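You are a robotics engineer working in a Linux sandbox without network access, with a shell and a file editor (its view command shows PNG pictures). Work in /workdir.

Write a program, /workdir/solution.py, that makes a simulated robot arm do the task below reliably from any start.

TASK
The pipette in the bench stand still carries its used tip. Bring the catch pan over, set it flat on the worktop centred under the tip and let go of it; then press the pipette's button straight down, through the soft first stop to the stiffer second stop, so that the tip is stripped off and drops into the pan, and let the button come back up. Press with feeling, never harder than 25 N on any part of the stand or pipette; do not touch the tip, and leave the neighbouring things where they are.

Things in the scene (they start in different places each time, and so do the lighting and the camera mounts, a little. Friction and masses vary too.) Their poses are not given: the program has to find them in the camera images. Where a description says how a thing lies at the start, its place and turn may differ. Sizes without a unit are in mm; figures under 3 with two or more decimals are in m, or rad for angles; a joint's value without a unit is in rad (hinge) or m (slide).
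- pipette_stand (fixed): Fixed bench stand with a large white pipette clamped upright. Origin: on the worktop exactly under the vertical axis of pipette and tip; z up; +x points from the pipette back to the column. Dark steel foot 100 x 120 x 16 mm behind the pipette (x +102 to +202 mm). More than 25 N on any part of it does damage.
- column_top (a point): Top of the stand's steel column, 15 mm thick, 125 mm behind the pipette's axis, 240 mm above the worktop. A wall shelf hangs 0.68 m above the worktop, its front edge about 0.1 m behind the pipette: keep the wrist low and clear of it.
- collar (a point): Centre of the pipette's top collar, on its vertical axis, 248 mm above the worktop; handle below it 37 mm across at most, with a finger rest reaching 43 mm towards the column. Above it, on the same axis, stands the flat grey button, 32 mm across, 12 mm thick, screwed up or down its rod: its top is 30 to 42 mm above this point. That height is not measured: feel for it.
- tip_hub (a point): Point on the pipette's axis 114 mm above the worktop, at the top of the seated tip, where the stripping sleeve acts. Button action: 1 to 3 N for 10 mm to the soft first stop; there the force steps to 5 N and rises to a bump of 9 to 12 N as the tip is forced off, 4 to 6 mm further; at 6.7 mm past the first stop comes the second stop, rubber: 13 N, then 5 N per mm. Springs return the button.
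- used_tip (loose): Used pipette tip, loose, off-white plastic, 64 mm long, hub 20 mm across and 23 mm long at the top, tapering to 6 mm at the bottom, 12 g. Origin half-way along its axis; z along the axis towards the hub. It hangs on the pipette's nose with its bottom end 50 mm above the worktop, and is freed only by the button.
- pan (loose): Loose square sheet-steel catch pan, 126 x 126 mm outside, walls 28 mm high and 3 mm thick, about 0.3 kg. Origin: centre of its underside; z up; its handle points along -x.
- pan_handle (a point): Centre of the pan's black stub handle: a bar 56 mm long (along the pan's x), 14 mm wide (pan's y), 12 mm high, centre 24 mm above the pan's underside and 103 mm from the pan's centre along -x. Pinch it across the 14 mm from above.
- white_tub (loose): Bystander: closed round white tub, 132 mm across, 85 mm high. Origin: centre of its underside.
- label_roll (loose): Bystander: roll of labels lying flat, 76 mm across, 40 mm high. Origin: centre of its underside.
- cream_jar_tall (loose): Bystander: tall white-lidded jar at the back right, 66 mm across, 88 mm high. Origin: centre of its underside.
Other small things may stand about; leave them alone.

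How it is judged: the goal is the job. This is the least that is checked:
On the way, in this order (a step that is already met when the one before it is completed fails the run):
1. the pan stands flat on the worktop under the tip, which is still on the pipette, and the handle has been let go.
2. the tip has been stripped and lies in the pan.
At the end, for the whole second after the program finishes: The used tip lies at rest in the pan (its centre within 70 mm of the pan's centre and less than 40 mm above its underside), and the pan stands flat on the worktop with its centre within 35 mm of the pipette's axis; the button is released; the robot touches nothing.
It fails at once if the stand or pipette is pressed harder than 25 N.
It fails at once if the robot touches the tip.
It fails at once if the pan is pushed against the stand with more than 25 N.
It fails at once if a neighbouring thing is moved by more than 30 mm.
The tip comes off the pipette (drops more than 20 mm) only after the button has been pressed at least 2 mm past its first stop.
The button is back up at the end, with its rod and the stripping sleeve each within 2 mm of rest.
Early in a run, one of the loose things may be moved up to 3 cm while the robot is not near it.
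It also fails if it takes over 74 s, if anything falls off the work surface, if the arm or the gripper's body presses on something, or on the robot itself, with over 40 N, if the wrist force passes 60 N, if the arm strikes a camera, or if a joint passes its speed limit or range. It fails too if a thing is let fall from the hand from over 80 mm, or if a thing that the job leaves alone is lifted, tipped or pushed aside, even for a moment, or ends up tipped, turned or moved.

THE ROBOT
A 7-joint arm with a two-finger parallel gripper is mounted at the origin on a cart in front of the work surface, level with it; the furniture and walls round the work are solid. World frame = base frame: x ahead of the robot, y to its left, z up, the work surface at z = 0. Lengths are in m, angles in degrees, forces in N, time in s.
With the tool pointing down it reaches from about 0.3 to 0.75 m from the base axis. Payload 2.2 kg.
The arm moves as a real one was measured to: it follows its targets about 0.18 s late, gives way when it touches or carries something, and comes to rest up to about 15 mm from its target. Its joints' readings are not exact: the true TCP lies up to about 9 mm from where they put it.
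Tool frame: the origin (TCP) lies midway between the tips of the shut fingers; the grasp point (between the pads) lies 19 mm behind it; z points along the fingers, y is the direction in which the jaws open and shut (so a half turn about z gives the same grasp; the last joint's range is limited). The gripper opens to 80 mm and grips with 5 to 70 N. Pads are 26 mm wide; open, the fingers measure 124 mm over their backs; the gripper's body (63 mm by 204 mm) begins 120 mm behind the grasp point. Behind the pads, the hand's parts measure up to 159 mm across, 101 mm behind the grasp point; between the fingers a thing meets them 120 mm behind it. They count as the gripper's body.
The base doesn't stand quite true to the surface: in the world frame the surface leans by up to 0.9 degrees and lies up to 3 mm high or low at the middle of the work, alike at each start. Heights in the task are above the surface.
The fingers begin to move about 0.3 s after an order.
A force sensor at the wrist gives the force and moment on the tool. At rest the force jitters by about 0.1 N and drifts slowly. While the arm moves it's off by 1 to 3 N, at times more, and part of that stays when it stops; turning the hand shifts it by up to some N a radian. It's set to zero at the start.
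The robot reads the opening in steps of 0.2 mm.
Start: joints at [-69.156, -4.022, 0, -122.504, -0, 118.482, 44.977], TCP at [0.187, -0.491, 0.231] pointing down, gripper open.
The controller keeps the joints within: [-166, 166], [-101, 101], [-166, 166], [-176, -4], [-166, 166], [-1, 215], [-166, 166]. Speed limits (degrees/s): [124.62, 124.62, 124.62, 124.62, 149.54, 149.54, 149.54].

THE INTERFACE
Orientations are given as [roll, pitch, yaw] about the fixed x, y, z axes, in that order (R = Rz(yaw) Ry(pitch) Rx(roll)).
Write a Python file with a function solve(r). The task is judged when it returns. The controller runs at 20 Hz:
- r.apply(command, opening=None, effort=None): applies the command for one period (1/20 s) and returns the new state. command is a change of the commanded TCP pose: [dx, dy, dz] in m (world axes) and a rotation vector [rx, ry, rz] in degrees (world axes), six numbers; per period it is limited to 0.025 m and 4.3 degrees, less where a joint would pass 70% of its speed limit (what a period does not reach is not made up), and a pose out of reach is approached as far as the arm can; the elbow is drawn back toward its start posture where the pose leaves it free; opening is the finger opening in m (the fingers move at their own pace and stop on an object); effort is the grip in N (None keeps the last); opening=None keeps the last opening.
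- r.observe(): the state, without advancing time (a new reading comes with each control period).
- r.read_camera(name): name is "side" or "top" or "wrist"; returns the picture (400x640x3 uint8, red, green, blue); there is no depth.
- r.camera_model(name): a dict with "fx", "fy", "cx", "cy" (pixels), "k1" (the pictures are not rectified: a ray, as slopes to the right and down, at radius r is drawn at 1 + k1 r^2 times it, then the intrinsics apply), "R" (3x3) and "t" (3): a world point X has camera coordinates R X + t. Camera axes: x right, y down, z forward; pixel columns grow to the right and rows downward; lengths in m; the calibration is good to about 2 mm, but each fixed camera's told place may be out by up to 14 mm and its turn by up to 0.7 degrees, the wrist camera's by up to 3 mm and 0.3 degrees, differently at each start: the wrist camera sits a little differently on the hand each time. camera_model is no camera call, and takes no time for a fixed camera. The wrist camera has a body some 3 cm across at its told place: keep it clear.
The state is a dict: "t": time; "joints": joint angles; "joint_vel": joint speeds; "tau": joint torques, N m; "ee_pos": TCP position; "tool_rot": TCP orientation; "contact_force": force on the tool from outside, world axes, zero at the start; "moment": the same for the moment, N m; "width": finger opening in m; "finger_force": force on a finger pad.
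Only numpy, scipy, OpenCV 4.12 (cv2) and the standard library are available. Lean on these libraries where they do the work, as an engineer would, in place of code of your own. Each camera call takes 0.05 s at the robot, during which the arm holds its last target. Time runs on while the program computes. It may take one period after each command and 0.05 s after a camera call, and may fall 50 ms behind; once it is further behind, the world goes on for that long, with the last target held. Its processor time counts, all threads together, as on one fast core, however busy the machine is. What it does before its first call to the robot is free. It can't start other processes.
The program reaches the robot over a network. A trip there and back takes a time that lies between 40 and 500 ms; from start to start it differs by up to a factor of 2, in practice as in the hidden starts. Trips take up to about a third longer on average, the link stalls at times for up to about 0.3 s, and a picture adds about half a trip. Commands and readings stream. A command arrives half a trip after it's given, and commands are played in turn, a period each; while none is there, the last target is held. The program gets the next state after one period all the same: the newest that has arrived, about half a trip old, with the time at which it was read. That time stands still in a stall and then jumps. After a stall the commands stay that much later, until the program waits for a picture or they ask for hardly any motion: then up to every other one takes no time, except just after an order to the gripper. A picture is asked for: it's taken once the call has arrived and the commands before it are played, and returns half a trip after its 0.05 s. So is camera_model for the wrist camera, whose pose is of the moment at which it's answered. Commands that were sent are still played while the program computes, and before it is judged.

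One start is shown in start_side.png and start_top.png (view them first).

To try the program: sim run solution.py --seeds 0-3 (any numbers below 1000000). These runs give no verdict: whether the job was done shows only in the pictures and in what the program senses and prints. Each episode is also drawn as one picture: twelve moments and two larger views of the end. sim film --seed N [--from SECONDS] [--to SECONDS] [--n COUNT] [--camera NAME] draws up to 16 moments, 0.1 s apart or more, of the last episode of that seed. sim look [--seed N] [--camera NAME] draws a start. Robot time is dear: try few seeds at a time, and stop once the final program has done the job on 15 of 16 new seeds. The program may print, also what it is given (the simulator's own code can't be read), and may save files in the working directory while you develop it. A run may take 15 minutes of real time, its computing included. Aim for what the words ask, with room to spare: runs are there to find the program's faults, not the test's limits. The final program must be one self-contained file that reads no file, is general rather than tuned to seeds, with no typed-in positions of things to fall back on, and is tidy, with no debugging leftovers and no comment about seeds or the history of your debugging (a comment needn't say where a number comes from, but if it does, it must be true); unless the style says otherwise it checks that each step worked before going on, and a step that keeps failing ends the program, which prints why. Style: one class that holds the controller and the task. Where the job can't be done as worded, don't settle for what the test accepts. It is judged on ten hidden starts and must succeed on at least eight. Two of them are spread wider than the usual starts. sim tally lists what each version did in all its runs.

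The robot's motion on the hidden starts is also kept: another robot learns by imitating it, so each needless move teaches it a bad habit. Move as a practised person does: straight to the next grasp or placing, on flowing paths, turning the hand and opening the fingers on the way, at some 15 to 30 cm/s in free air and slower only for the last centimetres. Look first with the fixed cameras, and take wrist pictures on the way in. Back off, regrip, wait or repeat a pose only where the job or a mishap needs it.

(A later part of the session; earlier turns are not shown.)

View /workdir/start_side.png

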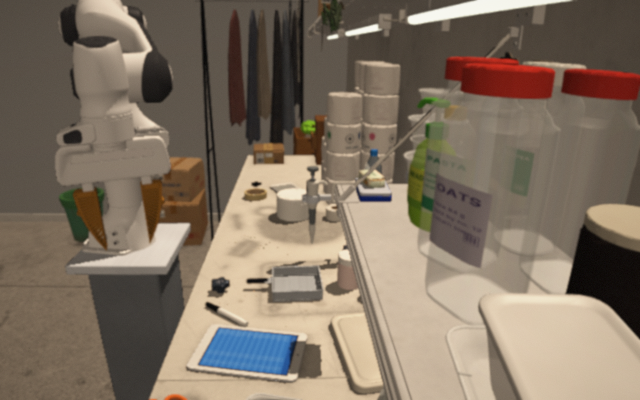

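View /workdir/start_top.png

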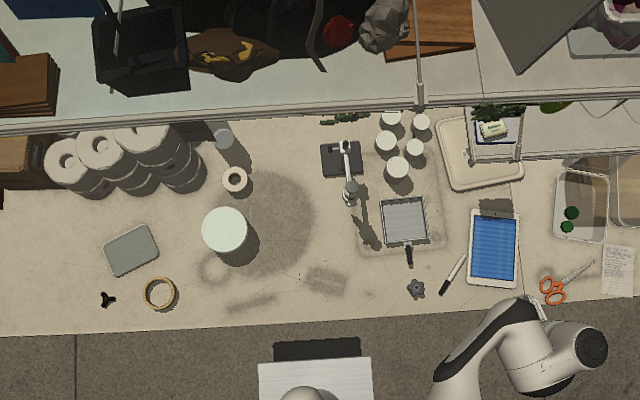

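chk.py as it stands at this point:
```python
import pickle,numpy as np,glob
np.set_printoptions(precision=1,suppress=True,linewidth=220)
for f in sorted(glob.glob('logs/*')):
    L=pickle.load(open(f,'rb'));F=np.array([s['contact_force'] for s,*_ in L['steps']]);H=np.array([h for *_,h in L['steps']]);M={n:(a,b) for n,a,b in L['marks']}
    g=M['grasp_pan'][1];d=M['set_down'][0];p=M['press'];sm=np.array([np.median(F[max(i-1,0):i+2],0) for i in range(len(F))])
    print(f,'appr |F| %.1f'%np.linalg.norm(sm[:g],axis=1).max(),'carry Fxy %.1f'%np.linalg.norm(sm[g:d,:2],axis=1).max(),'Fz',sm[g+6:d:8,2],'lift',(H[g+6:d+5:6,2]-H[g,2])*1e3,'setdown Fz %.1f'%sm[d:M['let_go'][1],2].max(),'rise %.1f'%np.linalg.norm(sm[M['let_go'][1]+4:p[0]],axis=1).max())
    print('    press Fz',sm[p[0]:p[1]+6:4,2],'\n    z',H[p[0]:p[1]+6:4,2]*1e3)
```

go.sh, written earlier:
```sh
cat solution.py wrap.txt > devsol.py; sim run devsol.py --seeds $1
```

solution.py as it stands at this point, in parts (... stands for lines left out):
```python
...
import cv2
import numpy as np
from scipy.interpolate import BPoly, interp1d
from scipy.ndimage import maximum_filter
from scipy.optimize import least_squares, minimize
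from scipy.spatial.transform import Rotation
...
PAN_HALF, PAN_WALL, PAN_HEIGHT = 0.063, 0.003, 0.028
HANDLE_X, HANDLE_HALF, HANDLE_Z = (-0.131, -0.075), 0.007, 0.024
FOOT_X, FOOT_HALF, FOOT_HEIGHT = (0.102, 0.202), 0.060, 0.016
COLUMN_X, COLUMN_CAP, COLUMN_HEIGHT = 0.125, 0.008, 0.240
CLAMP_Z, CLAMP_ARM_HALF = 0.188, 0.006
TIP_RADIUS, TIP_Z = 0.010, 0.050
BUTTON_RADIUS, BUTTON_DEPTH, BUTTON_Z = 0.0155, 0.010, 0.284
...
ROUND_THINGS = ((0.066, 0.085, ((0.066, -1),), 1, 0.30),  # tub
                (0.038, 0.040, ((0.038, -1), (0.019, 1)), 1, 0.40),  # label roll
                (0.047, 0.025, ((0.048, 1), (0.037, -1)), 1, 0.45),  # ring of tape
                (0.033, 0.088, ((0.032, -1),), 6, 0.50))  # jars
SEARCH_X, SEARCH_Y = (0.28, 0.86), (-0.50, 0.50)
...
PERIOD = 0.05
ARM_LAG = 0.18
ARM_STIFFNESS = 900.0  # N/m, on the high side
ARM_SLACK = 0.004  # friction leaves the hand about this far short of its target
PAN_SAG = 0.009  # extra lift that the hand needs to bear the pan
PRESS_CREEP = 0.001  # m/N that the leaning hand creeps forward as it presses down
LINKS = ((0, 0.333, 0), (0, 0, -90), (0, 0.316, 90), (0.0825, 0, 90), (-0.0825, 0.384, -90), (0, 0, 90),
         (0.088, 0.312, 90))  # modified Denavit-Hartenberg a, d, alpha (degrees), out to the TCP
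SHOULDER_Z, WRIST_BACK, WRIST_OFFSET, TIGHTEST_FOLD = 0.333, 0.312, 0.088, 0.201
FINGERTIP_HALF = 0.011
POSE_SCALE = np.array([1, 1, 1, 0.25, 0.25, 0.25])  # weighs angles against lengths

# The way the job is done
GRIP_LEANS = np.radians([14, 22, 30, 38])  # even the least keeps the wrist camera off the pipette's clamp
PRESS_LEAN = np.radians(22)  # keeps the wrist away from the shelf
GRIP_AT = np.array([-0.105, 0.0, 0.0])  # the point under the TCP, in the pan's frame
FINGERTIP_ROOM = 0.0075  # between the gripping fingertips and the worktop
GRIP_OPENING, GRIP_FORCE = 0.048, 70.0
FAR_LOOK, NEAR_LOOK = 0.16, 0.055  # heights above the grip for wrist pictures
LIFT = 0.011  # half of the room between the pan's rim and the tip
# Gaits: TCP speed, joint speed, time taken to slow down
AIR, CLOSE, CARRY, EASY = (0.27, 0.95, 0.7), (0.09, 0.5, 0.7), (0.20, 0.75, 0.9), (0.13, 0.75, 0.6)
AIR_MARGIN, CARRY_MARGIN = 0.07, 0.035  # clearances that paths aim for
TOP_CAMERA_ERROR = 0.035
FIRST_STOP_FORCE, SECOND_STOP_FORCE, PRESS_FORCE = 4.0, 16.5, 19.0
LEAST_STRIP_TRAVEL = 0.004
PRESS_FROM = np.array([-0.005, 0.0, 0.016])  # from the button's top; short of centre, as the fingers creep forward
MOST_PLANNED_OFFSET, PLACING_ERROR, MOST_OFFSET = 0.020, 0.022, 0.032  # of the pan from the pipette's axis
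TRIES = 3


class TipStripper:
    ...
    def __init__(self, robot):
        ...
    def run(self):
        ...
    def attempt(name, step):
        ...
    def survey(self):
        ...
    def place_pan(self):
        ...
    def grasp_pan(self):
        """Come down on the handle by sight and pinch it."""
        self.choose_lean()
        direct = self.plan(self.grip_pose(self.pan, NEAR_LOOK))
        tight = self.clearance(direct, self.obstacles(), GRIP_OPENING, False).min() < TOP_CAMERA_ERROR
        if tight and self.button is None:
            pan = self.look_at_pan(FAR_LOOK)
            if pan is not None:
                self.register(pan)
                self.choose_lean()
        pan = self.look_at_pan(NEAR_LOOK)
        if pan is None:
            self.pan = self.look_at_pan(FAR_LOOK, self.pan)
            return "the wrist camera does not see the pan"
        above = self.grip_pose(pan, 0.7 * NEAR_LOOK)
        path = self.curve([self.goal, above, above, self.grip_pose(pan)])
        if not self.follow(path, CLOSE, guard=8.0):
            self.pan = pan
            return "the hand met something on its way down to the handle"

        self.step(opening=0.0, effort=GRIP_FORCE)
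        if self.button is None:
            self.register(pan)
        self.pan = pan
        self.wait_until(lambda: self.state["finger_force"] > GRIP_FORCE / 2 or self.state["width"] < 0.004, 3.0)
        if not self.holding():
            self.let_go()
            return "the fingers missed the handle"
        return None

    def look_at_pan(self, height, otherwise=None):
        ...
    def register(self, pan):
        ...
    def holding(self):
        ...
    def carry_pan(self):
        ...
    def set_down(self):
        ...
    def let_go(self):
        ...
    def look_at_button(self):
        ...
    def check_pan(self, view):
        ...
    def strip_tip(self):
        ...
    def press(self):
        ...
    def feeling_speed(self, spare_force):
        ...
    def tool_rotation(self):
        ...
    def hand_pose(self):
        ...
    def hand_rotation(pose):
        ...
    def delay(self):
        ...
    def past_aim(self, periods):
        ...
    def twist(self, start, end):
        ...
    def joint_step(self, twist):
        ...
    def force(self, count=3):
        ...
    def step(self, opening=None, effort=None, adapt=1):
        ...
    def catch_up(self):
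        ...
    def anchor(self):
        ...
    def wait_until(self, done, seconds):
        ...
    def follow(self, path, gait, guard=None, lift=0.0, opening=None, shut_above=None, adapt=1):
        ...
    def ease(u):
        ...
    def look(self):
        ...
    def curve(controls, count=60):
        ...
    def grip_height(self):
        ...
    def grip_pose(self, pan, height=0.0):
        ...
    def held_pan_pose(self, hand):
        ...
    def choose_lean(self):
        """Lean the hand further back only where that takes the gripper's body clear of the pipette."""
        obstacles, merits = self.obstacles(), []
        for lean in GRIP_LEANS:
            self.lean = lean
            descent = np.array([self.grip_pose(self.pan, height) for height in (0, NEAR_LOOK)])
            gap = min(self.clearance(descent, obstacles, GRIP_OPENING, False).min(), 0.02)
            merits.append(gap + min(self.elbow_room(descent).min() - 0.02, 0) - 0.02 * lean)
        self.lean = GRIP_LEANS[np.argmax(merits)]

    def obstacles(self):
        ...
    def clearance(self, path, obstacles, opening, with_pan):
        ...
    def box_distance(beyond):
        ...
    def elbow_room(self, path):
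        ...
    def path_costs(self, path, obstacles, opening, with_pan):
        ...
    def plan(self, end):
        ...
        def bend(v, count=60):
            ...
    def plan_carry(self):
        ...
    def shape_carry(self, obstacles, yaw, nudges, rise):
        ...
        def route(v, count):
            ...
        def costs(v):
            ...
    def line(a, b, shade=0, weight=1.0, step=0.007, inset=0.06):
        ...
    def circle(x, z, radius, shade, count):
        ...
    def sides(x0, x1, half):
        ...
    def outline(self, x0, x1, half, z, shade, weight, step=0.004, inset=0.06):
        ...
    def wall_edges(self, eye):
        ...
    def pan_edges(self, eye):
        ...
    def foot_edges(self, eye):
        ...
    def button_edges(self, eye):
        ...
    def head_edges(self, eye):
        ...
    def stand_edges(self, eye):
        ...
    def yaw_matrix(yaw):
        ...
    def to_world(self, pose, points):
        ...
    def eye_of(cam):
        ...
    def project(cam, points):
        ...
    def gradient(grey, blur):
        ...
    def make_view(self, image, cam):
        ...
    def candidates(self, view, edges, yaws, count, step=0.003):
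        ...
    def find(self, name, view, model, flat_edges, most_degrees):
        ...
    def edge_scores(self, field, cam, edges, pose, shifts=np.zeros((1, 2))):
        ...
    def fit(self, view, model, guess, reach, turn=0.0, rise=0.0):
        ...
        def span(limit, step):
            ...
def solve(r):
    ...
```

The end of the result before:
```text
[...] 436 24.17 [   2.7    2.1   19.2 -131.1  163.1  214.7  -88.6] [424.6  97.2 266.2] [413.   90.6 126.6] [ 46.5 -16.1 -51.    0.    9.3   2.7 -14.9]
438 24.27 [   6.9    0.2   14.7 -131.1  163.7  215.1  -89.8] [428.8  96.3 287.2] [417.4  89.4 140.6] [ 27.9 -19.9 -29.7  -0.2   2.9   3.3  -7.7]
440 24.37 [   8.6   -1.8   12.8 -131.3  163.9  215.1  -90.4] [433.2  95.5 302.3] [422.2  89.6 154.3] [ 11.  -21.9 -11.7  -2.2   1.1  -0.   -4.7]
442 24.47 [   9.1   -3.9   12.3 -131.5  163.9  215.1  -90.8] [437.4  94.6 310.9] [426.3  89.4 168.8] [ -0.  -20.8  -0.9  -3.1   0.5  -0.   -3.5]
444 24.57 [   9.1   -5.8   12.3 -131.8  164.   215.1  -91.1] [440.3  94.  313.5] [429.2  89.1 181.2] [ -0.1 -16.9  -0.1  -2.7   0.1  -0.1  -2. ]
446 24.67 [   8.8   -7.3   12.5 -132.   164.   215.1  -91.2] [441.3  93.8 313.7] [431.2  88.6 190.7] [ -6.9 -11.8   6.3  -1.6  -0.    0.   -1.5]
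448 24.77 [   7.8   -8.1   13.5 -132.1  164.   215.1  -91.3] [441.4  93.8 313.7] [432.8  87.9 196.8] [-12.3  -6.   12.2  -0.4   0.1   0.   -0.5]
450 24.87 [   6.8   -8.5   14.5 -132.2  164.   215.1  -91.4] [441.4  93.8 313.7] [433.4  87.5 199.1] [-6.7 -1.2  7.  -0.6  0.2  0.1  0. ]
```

```bash
cd /workdir && cat t3.py; cat > q6.py <<'E'
import pickle,numpy as np,glob
from solution import *
np.set_printoptions(precision=1,suppress=True,linewidth=220)
def q6(path):
    R=TipStripper.hand_rotation(path).as_matrix();up=R[:,:,2]
    wrist=path[:,:3]+WRIST_BACK*up
    rad=wrist[:,:2]/np.linalg.norm(wrist[:,:2],axis=1,keepdims=True)
    lean=np.arctan2(-(up[:,:2]*rad).sum(1),up[:,2])
    out=np.linalg.norm(wrist[:,:2],axis=1)-WRIST_OFFSET*np.cos(lean);h=wrist[:,2]-WRIST_OFFSET*np.sin(lean)-SHOULDER_Z
    d=np.hypot(out,h);L1=np.hypot(.316,.0825);L2=np.hypot(.384,.0825)
    at=np.arccos(np.clip((d*d+L2*L2-L1*L1)/(2*d*L2),-1,1))
    return np.degrees(np.arctan2(out,h)+at+np.arctan2(.0825,.384)+lean),d
for f in sorted(glob.glob('old/*')+glob.glob('logs/*')):
    L=pickle.load(open(f,'rb'));J=np.array([s['joints'] for s,*_ in L['steps']]);H=np.array([h for *_,h in L['steps']])
    i=J[:,5].argmax();p,d=q6(H)
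    print(f,J[i],'pred %.1f'%p[i],'min',J.min(0),'max',J.max(0))
for x in (.36,.38,.4,.44,.5,.56):
    print(x,q6(np.array([[x,0,.013,0,np.radians(l),0] for l in (0,8,14,18,22,26,30,38)]))[0])
E
python3 q6.py
```

```text
from solution import *
import pickle,time,sys,dev
cv2.setNumThreads(1)
T=pickle.load(open('tops.pkl','rb'));P=pickle.load(open('probe0.pkl','rb'));I=[]
class R:
    def __init__(s,k):s.k=k
    def camera_model(s,n):return T[s.k][1] if n=='top' else P[n][1]
    def read_camera(s,n):return T[s.k][0]
    def observe(s):return P['s']
log,pics=pickle.load(open('ex.pkl','rb'));j=TipStripper(R(0))
for p in pics: j.state=p[2];print(round(p[2]['joints'][3]),j.elbow_room(j.hand_pose()[None]).round(3),end='; ')
print()
for s,(im,m) in list(T.items())[:]:
    j=TipStripper(R(s));j.let_go=lambda:0;t=time.process_time();o=im[...,::-1].copy()
    try:
        j.survey();j.choose_lean();t1=time.process_time()
        a=j.plan(j.grip_pose(j.pan,NEAR_LOOK));far=j.plan(j.grip_pose(j.pan,FAR_LOOK));t2=time.process_time()
        j.goal=j.grip_pose(j.pan);c=j.plan_carry()
        if c is None: raise RuntimeError('NOWAY')
        t3=time.process_time();ob=j.obstacles()
        g=j.clearance(c,ob,.014,True).min(1);e=j.held_pan_pose(c[-1])
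        print(s,'t %.2f %.2f %.2f'%(t1-t,t2-t1,t3-t2),'appr gap %.0f el %.0f'%(1e3*j.clearance(a,ob,.042,False).min(),1e3*j.elbow_room(a).min()),'grasp %.0f'%(1e3*j.clearance(c[:1],ob,.042,False).min()),'carry %.0f %.0f %.0f el %.0f'%(g[0]*1e3,g.min()*1e3,g[-1]*1e3,1e3*j.elbow_room(c).min()),'hop %.0f lean %.0f'%(1e3*np.ptp(c[:,2]),np.degrees(j.lean)),'far %.0f'%(1e3*j.clearance(far,ob,.042,False).min()),[int(t['radius']*1e3) for t in j.things],'off %.0f yaw %.0f->%.0f'%(1e3*np.linalg.norm((e-j.stand)[:2]),np.degrees(j.pan[3]),np.degrees(e[3])))
        for h in list(c[::10])+[c[-1]]:
            cv2.polylines(o,[dev.proj(m,j.to_world(j.held_pan_pose(h),[[-.063,-.063,0],[.063,-.063,0],[.063,.063,0],[-.063,.063,0],[-.063,0,0],[-.131,0,0],[-.063,0,0]])).round().astype(np.int32)],True,(0,200,0),1)
        for q,col in((a,(255,0,0)),(c,(0,0,255))):cv2.polylines(o,[dev.proj(m,q[:,:3]*[1,1,0]).round().astype(np.int32)],False,col,1)
    except RuntimeError as e: print(s,e)
    for p,r in [(t['pose'],t['radius']) for t in j.things]: cv2.circle(o,tuple(dev.proj(m,p[:3]).round().astype(int)),int(r*340),(255,0,255))
    I.append(cv2.putText(o[110:330,130:490].copy(),str(s),(5,20),0,.7,(0,0,255),2))
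pickle.dump(I,open('I.pkl','wb'))
logs/224832922.pkl [ -22.1    0.3   13.8 -159.5   42.7  160.8  -62.8] pred 166.8 min [ -69.2  -51.4   -1.3 -164.2   -0.   115.3  -75.9] max [   1.5   22.4   23.2 -122.5   42.7  160.8   45. ]
logs/224835589.pkl [  12.1    4.7  -10.3 -155.7  -46.6  167.5  131.3] pred 173.3 min [ -69.2  -36.5  -12.2 -164.7  -46.6  118.5   45. ] max [  30.8   22.8   43.  -122.5   13.6  167.5  147.4]
logs/224837292.pkl [   9.    -2.9   12.4 -131.4  163.9  215.1  -90.6] pred 154.8 min [ -69.2  -66.8  -58.8 -173.7   -8.1  118.5  -91.4] max [ 106.6   19.1   41.4 -122.5  164.   215.1   70.3]
old/223102586.pkl [ -18.8    4.6   17.4 -162.4   22.   182.3   17.6] pred 182.8 min [ -69.2  -36.     0.  -162.4   -0.   118.5   17.6] max [  -5.6   12.5   18.8 -122.5   22.   182.3   45. ]
old/223103701.pkl [ -10.     4.7   14.8 -159.9   37.   178.9   -2.3] pred 180.8 min [ -69.2  -34.6   -0.6 -163.4   -0.   118.5  -12.2] max [  -0.4    4.7   14.8 -122.5   38.   178.9   45. ]
old/223108686.pkl [  -5.1    0.2   11.  -164.6   58.2  180.8  -14.9] pred 184.2 min [ -69.2  -45.1    0.  -169.1   -0.7  118.4  -17.3] max [  -5.1   17.2   16.9 -122.5   62.4  180.8   45. ]
old/223109516.pkl [ -90.6  -13.2  132.8 -153.5   23.4  173.4   59.1] pred 174.6 min [-106.9  -54.4   -0.  -172.7  -11.6  118.5   42.5] max [  -1.8   -4.1  132.8 -122.5   45.4  173.4   99.3]
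old/223529371.pkl [  14.4   10.8   -4.7 -147.9  -34.3  169.8  107.4] pred 172.9 min [ -69.2  -54.4   -4.7 -172.7  -48.4  118.5   44.5] max [  14.9   10.9   76.5 -122.5   32.5  169.8  124.5]
old/223531258.pkl [ -96.1  -23.9  117.4 -149.2   51.2  167.6   43.2] pred 174.6 min [ -97.2  -56.3   -0.  -172.5  -11.   118.5   40.4] max [  -5.3   -4.1  128.8 -122.5   52.7  167.6   83.4]
old/223531541.pkl [  -0.4    2.     0.8 -160.9  -61.   175.1  125.6] pred 181.5 min [ -69.2  -47.3   -3.3 -170.9  -65.6  118.5   42.8] max [  14.4   10.3   62.4 -122.5   25.5  175.1  128.7]
old/223535350.pkl [   5.8   -1.8    0.4 -164.6  -64.9  172.   139.4] pred 180.5 min [ -69.2  -53.3   -4.9 -172.6  -65.2  118.5   40.3] max [  22.6   12.8   70.5 -122.5   30.4  172.   139.4]
old/223663495.pkl [  10.     8.9   -9.4 -155.2  -11.   179.3   63.4] pred 179.5 min [ -69.2  -39.9   -9.4 -155.2  -11.   117.7   31.8] max [  14.1   17.6   21.4 -122.5   13.7  179.3   63.4]
old/223664400.pkl [   6.6    0.8    2.2 -164.1   62.5  181.1  -15.8] pred 184.9 min [ -69.2  -45.1   -0.1 -169.7   -0.5  118.4  -16.4] max [   6.6   16.9   15.9 -122.5   63.6  181.1   45. ]
old/223664733.pkl [  -3.6    2.3   20.7 -161.9  -36.1  177.6   84.3] pred 179.5 min [ -69.2  -53.9   -0.7 -173.8  -45.1  118.5   34. ] max [   3.4    2.3   50.8 -122.5   29.1  177.6  124.9]
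old/223666764.pkl [  13.2   -4.3   -7.3 -167.3  -66.8  170.7  144.6] pred 180.1 min [ -69.2  -48.6  -10.7 -169.4  -66.8  116.1   45. ] max [  29.    20.3   30.1 -122.5    6.6  170.7  144.6]
old/223694375.pkl [  -1.6    6.8    9.8 -157.5    5.9  179.3   31.2] pred 179.4 min [ -69.2  -30.2    0.  -157.5   -1.1  118.5   28.5] max [   8.3   15.9   16.8 -122.5    9.   179.3   45. ]
old/223694831.pkl [  -0.6   -0.8   -7.3 -164.3  -70.1  175.9  131.7] pred 183.6 min [ -69.2  -47.8  -11.8 -167.7  -72.8  115.6   45. ] max [  17.7   16.3   30.5 -122.5   14.4  175.9  133.3]
0.36 [159.1 172.1 183.2 191.6 200.9 211.3 222.7 247.1]
0.38 [158.3 171.3 182.4 190.5 199.4 209.2 219.8 242.7]
0.4 [157.3 170.4 181.3 189.3 197.9 207.2 217.3 238.8]
0.44 [155.1 168.2 179.  186.6 194.8 203.5 212.6 232.1]
0.5 [151.  164.3 174.9 182.3 190.  198.  206.3 223.8]
0.56 [146.3 159.7 170.2 177.5 184.9 192.5 200.4 216.5]
```

```bash
cd /workdir && cat > t4.py <<'E'
exec(open('t3.py').read().split('log,pics')[0])
exec(open('q6.py').read().split('for f in')[0])
for s in T:
    j=TipStripper(R(s))
    try:j.survey()
    except RuntimeError:continue
    ob=j.obstacles();o=[];q=[]
    for l in (14,18,22,26,30,38):
        j.lean=np.radians(l);d=np.array([j.grip_pose(j.pan,h) for h in (0,NEAR_LOOK)]);o.append(1e3*j.clearance(d,ob,GRIP_OPENING,False).min());q.append(q6(d)[0][0])
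    if o[0]<25:print(s,np.round(o),np.round(q),(j.pan*[1e3,1e3,1,57]).round(),(j.stand*[1e3,1e3,1,57]).round())
E
OPENBLAS_NUM_THREADS=1 python3 t4.py
```

```text
2 [12. 12. 12. 12. 12. 12.] [171. 178. 185. 192. 200. 216.] [ 636. -195.    0.  -14.] [497. -23.   0.  -5.]
4 [16. 16. 16. 16. 16. 13.] [170. 175. 181. 188. 194. 207.] [520. 344.   0.   9.] [577.  -5.   0. -17.]
38 [14. 13. 13. 13. 12. 12.] [153. 155. 157. 159. 160. 162.] [622. 162.   0. -41.] [ 458. -112.    0.   -6.]
41 [14. 15. 20. 28. 32. 43.] [171. 178. 186. 193. 201. 217.] [641. 151.   0.  15.] [584.  -6.   0.   5.]
50 [17. 15. 13. 10.  8.  3.] [167. 172. 177. 183. 188. 199.] [538. 338.   0.   2.] [551.  23.   0.  19.]
132 [14. 14. 14. 18. 23. 30.] [175. 182. 190. 198. 206. 223.] [575. 197.   0.  18.] [508.  31.   0.   1.]
154 [-27. -28. -31. -40. -39. -49.] [172. 179. 186. 194. 201. 217.] [573. 254.   0.  36.] [425.  87.   0.  -4.]
161 [15. 23. 32. 39. 46. 61.] [175. 182. 190. 197. 205. 221.] [571. 143.   0.   2.] [500.   9.   0. -14.]
181 [-21. -21. -10.   1.  10.  20.] [174. 181. 189. 197. 205. 221.] [583. 216.   0.  20.] [510.  78.   0.  -6.]
195 [-12.  -1.  10.  20.  26.  36.] [177. 184. 192. 200. 208. 225.] [ 556. -146.    0.  -23.] [513.  -6.   0.  11.]
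215 [-0. -0. -0. -0. -0. -0.] [169. 176. 184. 191. 199. 214.] [ 612. -302.    0.  -27.] [582. -56.   0.  13.]
237 [-30. -30. -30. -24. -20.  -0.] [178. 185. 193. 201. 210. 228.] [ 550. -139.    0.  -17.] [441.   3.   0.  27.]
242 [22. 20. 17. 15. 13.  8.] [164. 168. 172. 175. 178. 184.] [506. 291.   0. -13.] [589. -10.   0. -24.]
251 [-4.  7. 18. 26. 34. 38.] [174. 181. 188. 196. 204. 221.] [594. 206.   0.  19.] [549.  74.   0. -13.]
```

```bash
cd /workdir && cat ed.py; python3 - <<'E'
s=open('solution.py').read()
def rep(a,b):
    global s
    assert s.count(a)==1,a
    s=s.replace(a,b)
rep("""GRIP_LEANS = np.radians([14, 22, 30, 38])  # even the least keeps the wrist camera off the pipette's clamp
""","""# The least lean keeps the wrist camera off the pipette's clamp; the most leaves the sixth joint within its range.
GRIP_LEANS = np.radians([14, 20, 26])
""")
rep('''        """Lean the hand further back only where that takes the gripper's body clear of the pipette."""
        obstacles, merits = self.obstacles(), []
''','''        """Lean the hand further back only where that takes it clear of the pipette. Returns the gap left."""
        obstacles, gaps, merits = self.obstacles(), [], []
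''')
rep('''            gap = min(self.clearance(descent, obstacles, GRIP_OPENING, False).min(), 0.02)
            merits.append(gap + min(self.elbow_room(descent).min() - 0.02, 0) - 0.02 * lean)
        self.lean = GRIP_LEANS[np.argmax(merits)]
''','''            gaps.append(self.clearance(descent, obstacles, GRIP_OPENING, False).min())
            merits.append(min(gaps[-1], 0.012) + min(self.elbow_room(descent).min() - 0.01, 0) - 0.02 * lean)
        self.lean = GRIP_LEANS[np.argmax(merits)]
        return gaps[np.argmax(merits)]
''')
rep('''                self.register(pan)
                self.choose_lean()
''','''                self.register(pan)
            if self.choose_lean() < -SHAPE_SLACK:
                raise RuntimeError("there is no room for the hand at the pan's handle")
''')
rep('''TOP_CAMERA_ERROR = 0.035
''','''SHAPE_SLACK = 0.008  # the boxes and balls that stand for the hand and the things are a little oversize
TOP_CAMERA_ERROR = 0.035
''')
rep('''        if not self.holding():
            self.let_go()
            return "the fingers missed''','''        if not self.holding() or self.hand_pose()[2] > self.goal[2] + 0.01:
            self.let_go()
            return "the fingers missed''')
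open('solution.py','w').write(s)
E
mv logs/* old/; bash go.sh 181,195,251 && python3 chk.py; python3 q6.py | grep logs
```

```text
s=open('solution.py').read()
def rep(a,b):
    global s
    assert s.count(a)==1,a
    s=s.replace(a,b)
def between(a,b,new):
    global s
    i=s.index(a);j=s.index(b,i);s=s[:i]+new+s[j:]
def save(): open('solution.py','w').write(s)
seed 181: ran (25.65 s, 0.91 s of it while the program computed)
  peaks (forces smoothed over 0.04 s; joint_speed as a share of its limit): {'wrist_N': 5.4, 'joint_speed': 0.55}
  printed:
    lag 5
      fit 1 pan_edges [588.  211.2   4.9  22.5] d [ 15.2 -15.8   4.9   1.8] 0.71
      fit 2 wall_edges [582.5 214.3   0.   20.5] d [  9.6 -12.6   0.   -2.1] 0.68
      fit 3 pan_edges [586.7 213.4   4.5  22.5] d [-1.3  2.3 -0.4  0. ] 0.71
      fit 4 wall_edges [582.5 214.4   0.   20.5] d [ 0.  0.  0. -2.] 0.68
      grasp_pan t 10.6 None [495.7 175.2  13.3  22.4  26.    0.5] w 11.2 [ 1.   0.1 -0. ]
      set_down t 14.3 True [405.3  94.7  12.4  -4.4  27.2  -0.6] w 11.2 [-0.1 -0.   1.3]
      let_go t 14.8 None [406.2  94.6  11.7  -4.6  27.6  -0.7] w 21.3 [0.5 0.1 0.3]
      fit 5 head_edges [506.4  83.6   4.5  -2.2] d [ 0.8 -2.8  0.   3.3] 0.31
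      fit 5 foot_edges [526.3  72.3   4.5  -3.9] d [ 19.9 -11.3   0.   -1.7] 0.4
      fit 5 wall_edges [535.5  72.4   6.6  -5.5] d [ 4.8 -2.5  2.1 -0.9] 0.39
      press t 20.2 the fingers missed the button [482.2  77.  221.7  -4.8  27.5   2.1] w 0.4 [-0.5 -0.4  1.1]
    Stopped the hand does not come off the button
    logs/225048435.pkl
seed 195: ran (24.31 s, 0.83 s of it while the program computed)
  peaks (forces smoothed over 0.04 s; joint_speed as a share of its limit): {'wrist_N': 6.22, 'joint_speed': 0.64}
  printed:
    lag 5
      fit 1 pan_edges [ 556.  -129.3    4.   -20.9] d [10.3 18.7  4.   1.6] 0.72
      fit 2 wall_edges [ 550.6 -133.1    0.   -22.9] d [ 5.  14.9  0.  -2. ] 0.68
      fit 3 pan_edges [ 560.  -126.4    3.2  -20.9] d [ 4.1  2.9 -0.8 -0.1] 0.73
      fit 4 wall_edges [ 547.  -141.8    0.   -23.2] d [-3.7 -8.7  0.  -2.3] 0.7
      grasp_pan t 9.8 None [461.7 -86.9  21.1 -21.3  25.9   0.2] w 11.0 [-0.5  0.3  0.7]
      set_down t 12.8 True [416.3 -19.4  21.2  14.3  26.4   1.7] w 11.0 [-0.9  0.4 -0.3]
      let_go t 13.4 None [419.3 -19.6  21.5  14.5  27.1   1.8] w 24.3 [-0.3  0.5 -0. ]
      fit 5 head_edges [500.8  -1.9   3.2  12.4] d [-13.5  -9.4   0.    1.8] 0.36
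      fit 5 foot_edges [497.8 -10.9   3.2  11.8] d [-2.9 -8.9  0.  -0.6] 0.39
      fit 5 wall_edges [513.7  -6.6   0.6  15.1] d [-4.3 -4.3 -2.7  0.6] 0.44
      press t 18.8 the fingers missed the button [490.  -29.1 199.1  17.2  29.8   1.2] w 0.4 [-0.9  0.5  0.1]
    Stopped the hand does not come off the button
    logs/225048000.pkl
seed 251: ran (22.94 s, 0.82 s of it while the program computed)
  peaks (forces smoothed over 0.04 s; joint_speed as a share of its limit): {'wrist_N': 18.92, 'joint_speed': 0.69}
  printed:
    lag 4
      fit 1 pan_edges [588.9 188.3   7.   22.1] d [  0.5 -22.5   7.    2.4] 0.72
      fit 2 wall_edges [583.4 188.7   0.   19.6] d [ -5.  -22.2   0.   -2.5] 0.65
      fit 3 pan_edges [587.5 191.9   4.6  22.1] d [-1.4  3.6 -2.4 -0. ] 0.71
      fit 4 wall_edges [583.1 188.7   0.   20.1] d [-0.3 -0.   0.  -1.9] 0.72
      grasp_pan t 8.6 None [491.1 152.2  14.3  23.4  20.   -0.6] w 11.2 [-0.2  0.8 -0.1]
      set_down t 11.6 True [443.8  80.2  14.1   4.3  20.6  -0.4] w 11.2 [-0.8  0.3  1.5]
      let_go t 12.1 None [445.8  79.3  13.1   3.9  21.   -0.3] w 22.8 [-0.1  0.6  0.3]
      fit 5 head_edges [547.1  66.3   4.6 -11.1] d [ -1.5 -13.9   0.    0.6] 0.57
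      fit 5 foot_edges [546.9  57.3   4.6  -9.6] d [-0.2 -9.   0.   1.4] 0.68
      fit 5 wall_edges [546.2  66.2   3.    2.6] d [ -4.2 -11.2  -1.6  -1.3] 0.46
      press t 19.8 None [558.8  65.4 275.6   2.4  23.4  -0.1] w 0.4 [-4.6  1.2 16.4]
    logs/225047978.pkl
seed 181 drawn, picture: /workdir/pics/film_23_181.png
seed 195 drawn, picture: /workdir/pics/film_23_195.png
seed 251 drawn, picture: /workdir/pics/film_23_251.png
3 run
logs/225047978.pkl appr |F| 2.4 carry Fxy 1.8 Fz [-2.9 -2.4 -2.1 -2.6 -2.3] lift [ 2.1 12.8  5.6  8.  12.  13.4 12.9] setdown Fz 2.3 rise 1.7
    press Fz [-0.4 -0.   0.3  0.1  0.3  1.6  1.9  2.9  5.5  7.7 10.2 11.4 12.2 14.  16.4 17.9] 
    z [308.2 306.5 304.2 300.9 296.8 293.7 290.1 286.2 284.3 281.9 280.9 277.  277.3 276.4 275.8 275.3]
logs/225048000.pkl appr |F| 2.3 carry Fxy 1.7 Fz [-4.1 -3.1 -2.6 -3.7 -3.9] lift [ 4.7 17.8 11.6  5.   8.2 12.1 12.1] setdown Fz 0.8 rise 1.9
    press Fz [ 1.6 -0.2] 
    z [197.6 195.5]
logs/225048435.pkl appr |F| 2.2 carry Fxy 1.9 Fz [-2.8 -2.  -2.3 -2.4 -2.7] lift [ 2.5 14.8  9.7  5.6 10.  14.4 16. ] setdown Fz 2.5 rise 5.4
    press Fz [ 0.4 -0.5] 
    z [219.  215.8]
logs/225047978.pkl [  32.6    7.6  -17.2 -164.2   12.   192.    45. ] pred 192.1 min [ -69.2  -51.3 -134.7 -164.2   -0.   118.5   10.9] max [ 137.3   51.5   23.4 -122.5   58.6  192.    45. ]
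logs/225048000.pkl [-166.     3.2  146.5 -128.4 -148.3  214.   164.3] pred 162.3 min [-166.   -39.1   -0.  -171.2 -152.1  118.5   40.3] max [ -27.6    8.   147.1 -122.5   17.2  214.   165.1]
logs/225048435.pkl [  20.9   -5.3   -3.4 -125.3  164.3  214.7 -103. ] pred 158.1 min [ -69.2  -63.6  -11.4 -171.3   -0.   118.  -103. ] max [  33.6   17.6   41.7 -122.5  164.3  214.7   45. ]
```

```bash
cd /workdir && cat > kin.py <<'E'
import pickle,numpy as np,glob
from solution import *
np.set_printoptions(precision=0,suppress=True,linewidth=220)
Q0=np.radians([-69.156,-4.022,0,-122.504,0,118.482,44.977])
LO=np.radians([-166,-101,-166,-176,-166,-1,-166]);HI=np.radians([166,101,166,-4,166,215,166]);VM=np.radians([124.62]*4+[149.54]*3)*.7*.05
AL=np.radians([l[2] for l in LINKS])
def fk(q):
    p=np.zeros(3);F=np.eye(3);P=[];A=[]
    for (a,d,_),al,t in zip(LINKS,AL,q):
        ca,sa,c,s=np.cos(al),np.sin(al),np.cos(t),np.sin(t)
        p=p+a*F[:,0];F=F@np.array([[c,-s,0],[ca*s,ca*c,-sa],[sa*s,sa*c,ca]]);p=p+d*F[:,2];P.append(p);A.append(F[:,2])
    return p,F,np.hstack([np.cross(A,p-np.array(P)),A]).T
def ctl(q,tw,k,lam,it=2):
    p,F,J=fk(q);pt=p+tw[:3];Ft=Rotation.from_rotvec(tw[3:]).as_matrix()@F;q1=q.copy()
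    for i in range(it):
        if i:p,F,J=fk(q1)
        M=Ft@F.T;e=np.r_[pt-p,.5*np.array([M[2,1]-M[1,2],M[0,2]-M[2,0],M[1,0]-M[0,1]])]
        G=J.T@np.linalg.inv(J@J.T+lam**2*np.eye(6));d=G@e
        if i==0:
            n=np.linalg.svd(J)[2][-1];d+=k*n*(n@(Q0-q1))
        q1=np.clip(q1+d,LO,HI)
    d=q1-q;return q+d/max(1,np.abs(d/VM).max())
def replay(L,k,lam):
    j=TipStripper.__new__(TipStripper);q=Q0.copy();last=None;Q=[];sl=np.zeros(3);lg=None
    for s,g,b,h in L['steps']:
        c=g+b
        if last is not None:q=ctl(q,j.twist(last,c),k,lam)
        last=c;Q.append(q)
    return np.degrees(Q)
if __name__=='__main__':
    Ls=[pickle.load(open(f,'rb')) for f in sorted(glob.glob('old/*')+glob.glob('logs/*'))[-14:]]
    for lam in (.003,.02):
      for k in (0,.002,.005,.01,.02,.05):
        E=[]
        for L in Ls:
            Q=replay(L,k,lam);J=np.array([s['joints'] for s,*_ in L['steps']]);E.append(np.sqrt(((Q[:-4]-J[4:])**2).mean()))
        print(lam,k,np.array(E),np.median(E))
E
OPENBLAS_NUM_THREADS=1 python3 kin.py
```

```text
0.003 0 [16. 43. 16. 36. 37. 17. 12. 16. 19. 15. 24. 16. 21. 12.] 16.279621089408106
0.003 0.002 [15. 43. 15. 36. 37. 16. 12. 15. 18. 15. 22. 15. 19. 46.] 17.34487928494564
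0.003 0.005 [14. 42. 14. 36. 37. 16. 11. 14. 19. 15. 21. 13. 17. 48.] 16.610967120622952
0.003 0.01 [12. 42. 12. 17. 37. 16. 11. 14. 19. 15. 20. 11. 16. 52.] 16.200517387122886
0.003 0.02 [11. 41. 10. 16. 20. 16. 11. 14. 21. 14. 21.  9. 17. 55.] 16.287546779467256
0.003 0.05 [10. 40. 37. 23. 22. 17. 10. 15. 24. 14. 23.  9. 19. 55.] 20.567209709294065
0.02 0 [16. 43. 16. 33. 37. 17. 12. 17. 18. 15. 23. 16. 20. 43.] 17.837119390473724
0.02 0.002 [15. 43. 15. 33. 37. 16. 12. 16. 18. 15. 21. 15. 18. 44.] 17.28315636577254
0.02 0.005 [14. 42. 14. 32. 37. 16. 11. 16. 18. 15. 20. 13. 17. 47.] 16.4535281873113
0.02 0.01 [12. 41. 12. 19. 36. 16. 11. 15. 19. 14. 20. 11. 16. 52.] 16.11900883019716
0.02 0.02 [10. 40.  9. 18. 21. 16. 11. 15. 21. 14. 21.  9. 17. 55.] 16.517372434599757
0.02 0.05 [10. 39. 37. 21. 22. 17. 10. 15. 24. 14. 23.  9. 19. 55.] 19.947728414233303
```

```bash
cd /workdir && cat > k2.py <<'E'
from kin import *
import matplotlib;matplotlib.use('Agg');import matplotlib.pyplot as plt
fs=sorted(glob.glob('old/*')+glob.glob('logs/*'))[-14:]
f,a=plt.subplots(4,4,figsize=(20,14));a=a.ravel()
for ax,fn in zip(a,fs):
    L=pickle.load(open(fn,'rb'));Q=replay(L,.02,.02);J=np.array([s['joints'] for s,*_ in L['steps']])
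    for i in range(7):ax.plot(J[4:,i],'C%d'%i);ax.plot(Q[:,i],'C%d--'%i)
    ax.set_title(fn)
plt.tight_layout();plt.savefig('m.png',dpi=80)
E
OPENBLAS_NUM_THREADS=1 python3 k2.py
```

```text
Traceback (most recent call last):
  File "/workdir/k2.py", line 2, in <module>
    import matplotlib;matplotlib.use('Agg');import matplotlib.pyplot as plt
    ^^^^^^^^^^^^^^^^^
ModuleNotFoundError: No module named 'matplotlib'
```

```bash
cd /workdir && cat > k2.py <<'E'
from kin import *
np.set_printoptions(precision=3)
fs=sorted(glob.glob('old/*')+glob.glob('logs/*'))[-14:]
X=[];Y=[]
for fn in fs:
    L=pickle.load(open(fn,'rb'));J=np.radians([s['joints'] for s,*_ in L['steps']]);t=np.array([s['t'] for s,*_ in L['steps']])
    for i in range(0,len(J)-6,3):
        if abs(t[i+6]-t[i]-.3)>.01:continue
        q=J[i+3];n=np.linalg.svd(fk(q)[2])[2][-1];X.append(n*(Q0-q));Y.append(n@(J[i+6]-J[i])/6)
X=np.array(X);Y=np.array(Y);c=np.linalg.lstsq(X,Y,rcond=None)[0];print(c,Y.std(),(Y-X@c).std())
s=X.sum(1);o=np.argsort(np.abs(s))
for ch in np.array_split(o,10):print(np.abs(s[ch]).mean().round(3),(Y[ch]*np.sign(s[ch])).mean().round(4),(Y[ch]*np.sign(s[ch])).std().round(4))
img=np.full((1000,1600,3),255,np.uint8);C=[(255,0,0),(0,160,0),(0,0,255),(0,0,0),(200,0,200),(0,160,200),(150,150,0)]
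for m,fn in enumerate(fs):
    L=pickle.load(open(fn,'rb'));Q=replay(L,.02,.02);J=np.array([s['joints'] for s,*_ in L['steps']])[4:]
    for A,w in((J,2),(Q,1)):
        for i in range(7):cv2.polylines(img,[np.c_[np.arange(len(A))*.9+400*(m%4),250*(m//4)+135-A[:,i]*.6].astype(np.int32)],False,C[i],w)
cv2.imwrite('m.png',img)
E
OPENBLAS_NUM_THREADS=1 python3 k2.py
```

View /workdir/m.png

```text
[-0.002 -0.02   0.025  0.001  0.02   0.017 -0.005] 0.009634346091271891 0.007333996474266174
0.009 -0.0012 0.006
0.078 -0.0018 0.013
0.196 -0.0003 0.0109
0.373 -0.004 0.0072
0.532 -0.001 0.0078
0.693 -0.0004 0.0084
0.879 -0.0004 0.0113
1.022 0.0015 0.0044
1.181 0.0019 0.0088
1.788 0.0031 0.0127
```

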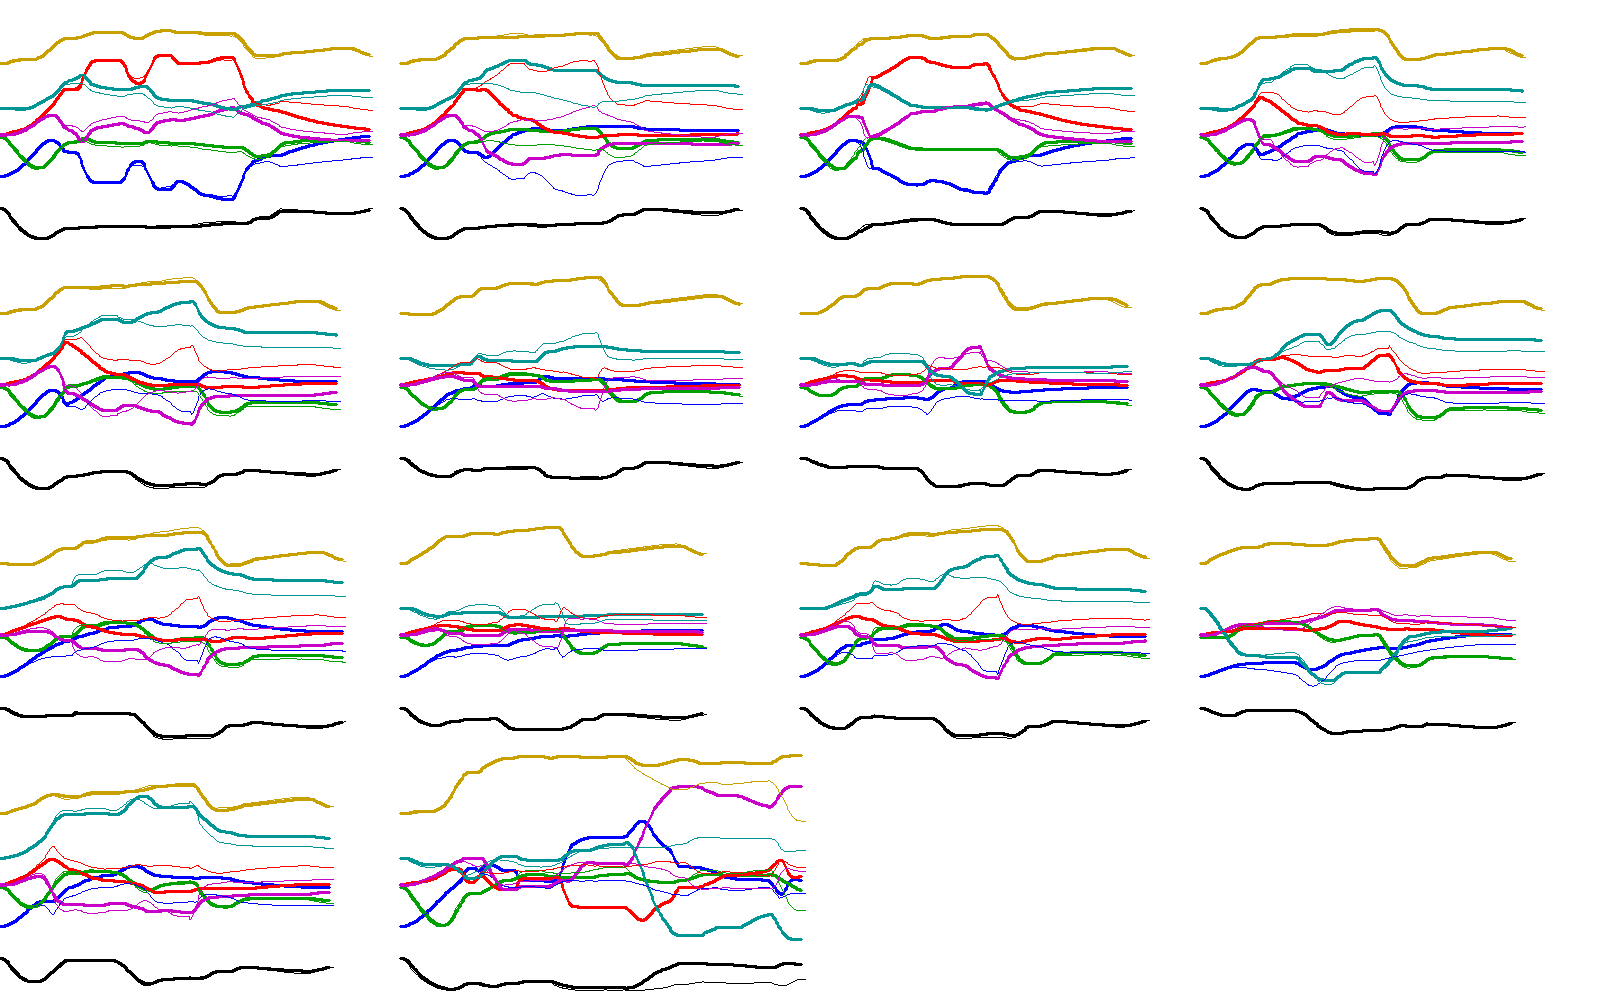

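```bash
cd /workdir && sed -i 's/d+=k\*n\*(n@(Q0-q1))/d+=k*n*n[2]*(Q0-q1)[2]/; s/\[-14:\]/[-17:]/; s/for lam in (.003,.02)/for lam in (.01,.03)/; s/for k in (0,.002,.005,.01,.02,.05)/for k in (.015,.025,.035,.05,.075)/' kin.py && OPENBLAS_NUM_THREADS=1 python3 kin.py
```

```text
0.01 0.015 [ 3.  2.  5. 12. 40. 37.  7.  7.  7.  4.  3.  8.  5. 10.  7.  8. 46.] 7.031675976275459
0.01 0.025 [ 2.  2.  2. 42.  4. 40.  3.  4.  4.  2.  6.  5.  2.  6.  5.  5. 46.] 4.031234201698237
0.01 0.035 [ 2.  2.  2. 44.  6. 42.  3.  4.  3.  2.  8.  4.  1.  4.  4.  3. 45.] 3.5471240472733543
0.01 0.05 [ 4.  3.  3. 46.  9. 44.  5.  6.  2.  2. 10.  3.  2.  2.  4.  2. 46.] 3.552973828204616
0.01 0.075 [ 5.  3.  4. 47. 12. 45.  7.  8.  3.  2. 11.  3.  3.  3.  4.  3. 46.] 3.8684567865704933
0.03 0.015 [ 3.  2.  5. 11. 11. 37.  7.  8.  7.  4.  6.  8.  5. 10.  7.  8. 40.] 7.393572935310329
0.03 0.025 [ 2.  2.  3. 41.  4. 40.  3.  4.  4.  3.  6.  5.  2.  6.  5.  5. 41.] 4.061264230325365
0.03 0.035 [ 2.  2.  3. 44.  6. 42.  3.  4.  3.  2.  8.  4.  1.  4.  4.  3. 42.] 3.571912095077777
0.03 0.05 [ 3.  2.  3. 46.  9. 44.  5.  6.  2.  3. 10.  3.  2.  3.  4.  2. 44.] 3.2598799737326978
0.03 0.075 [ 4.  3.  4. 47. 12. 45.  7.  8.  3.  3. 11.  3.  3.  3.  4.  3. 45.] 3.996030881104256
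```

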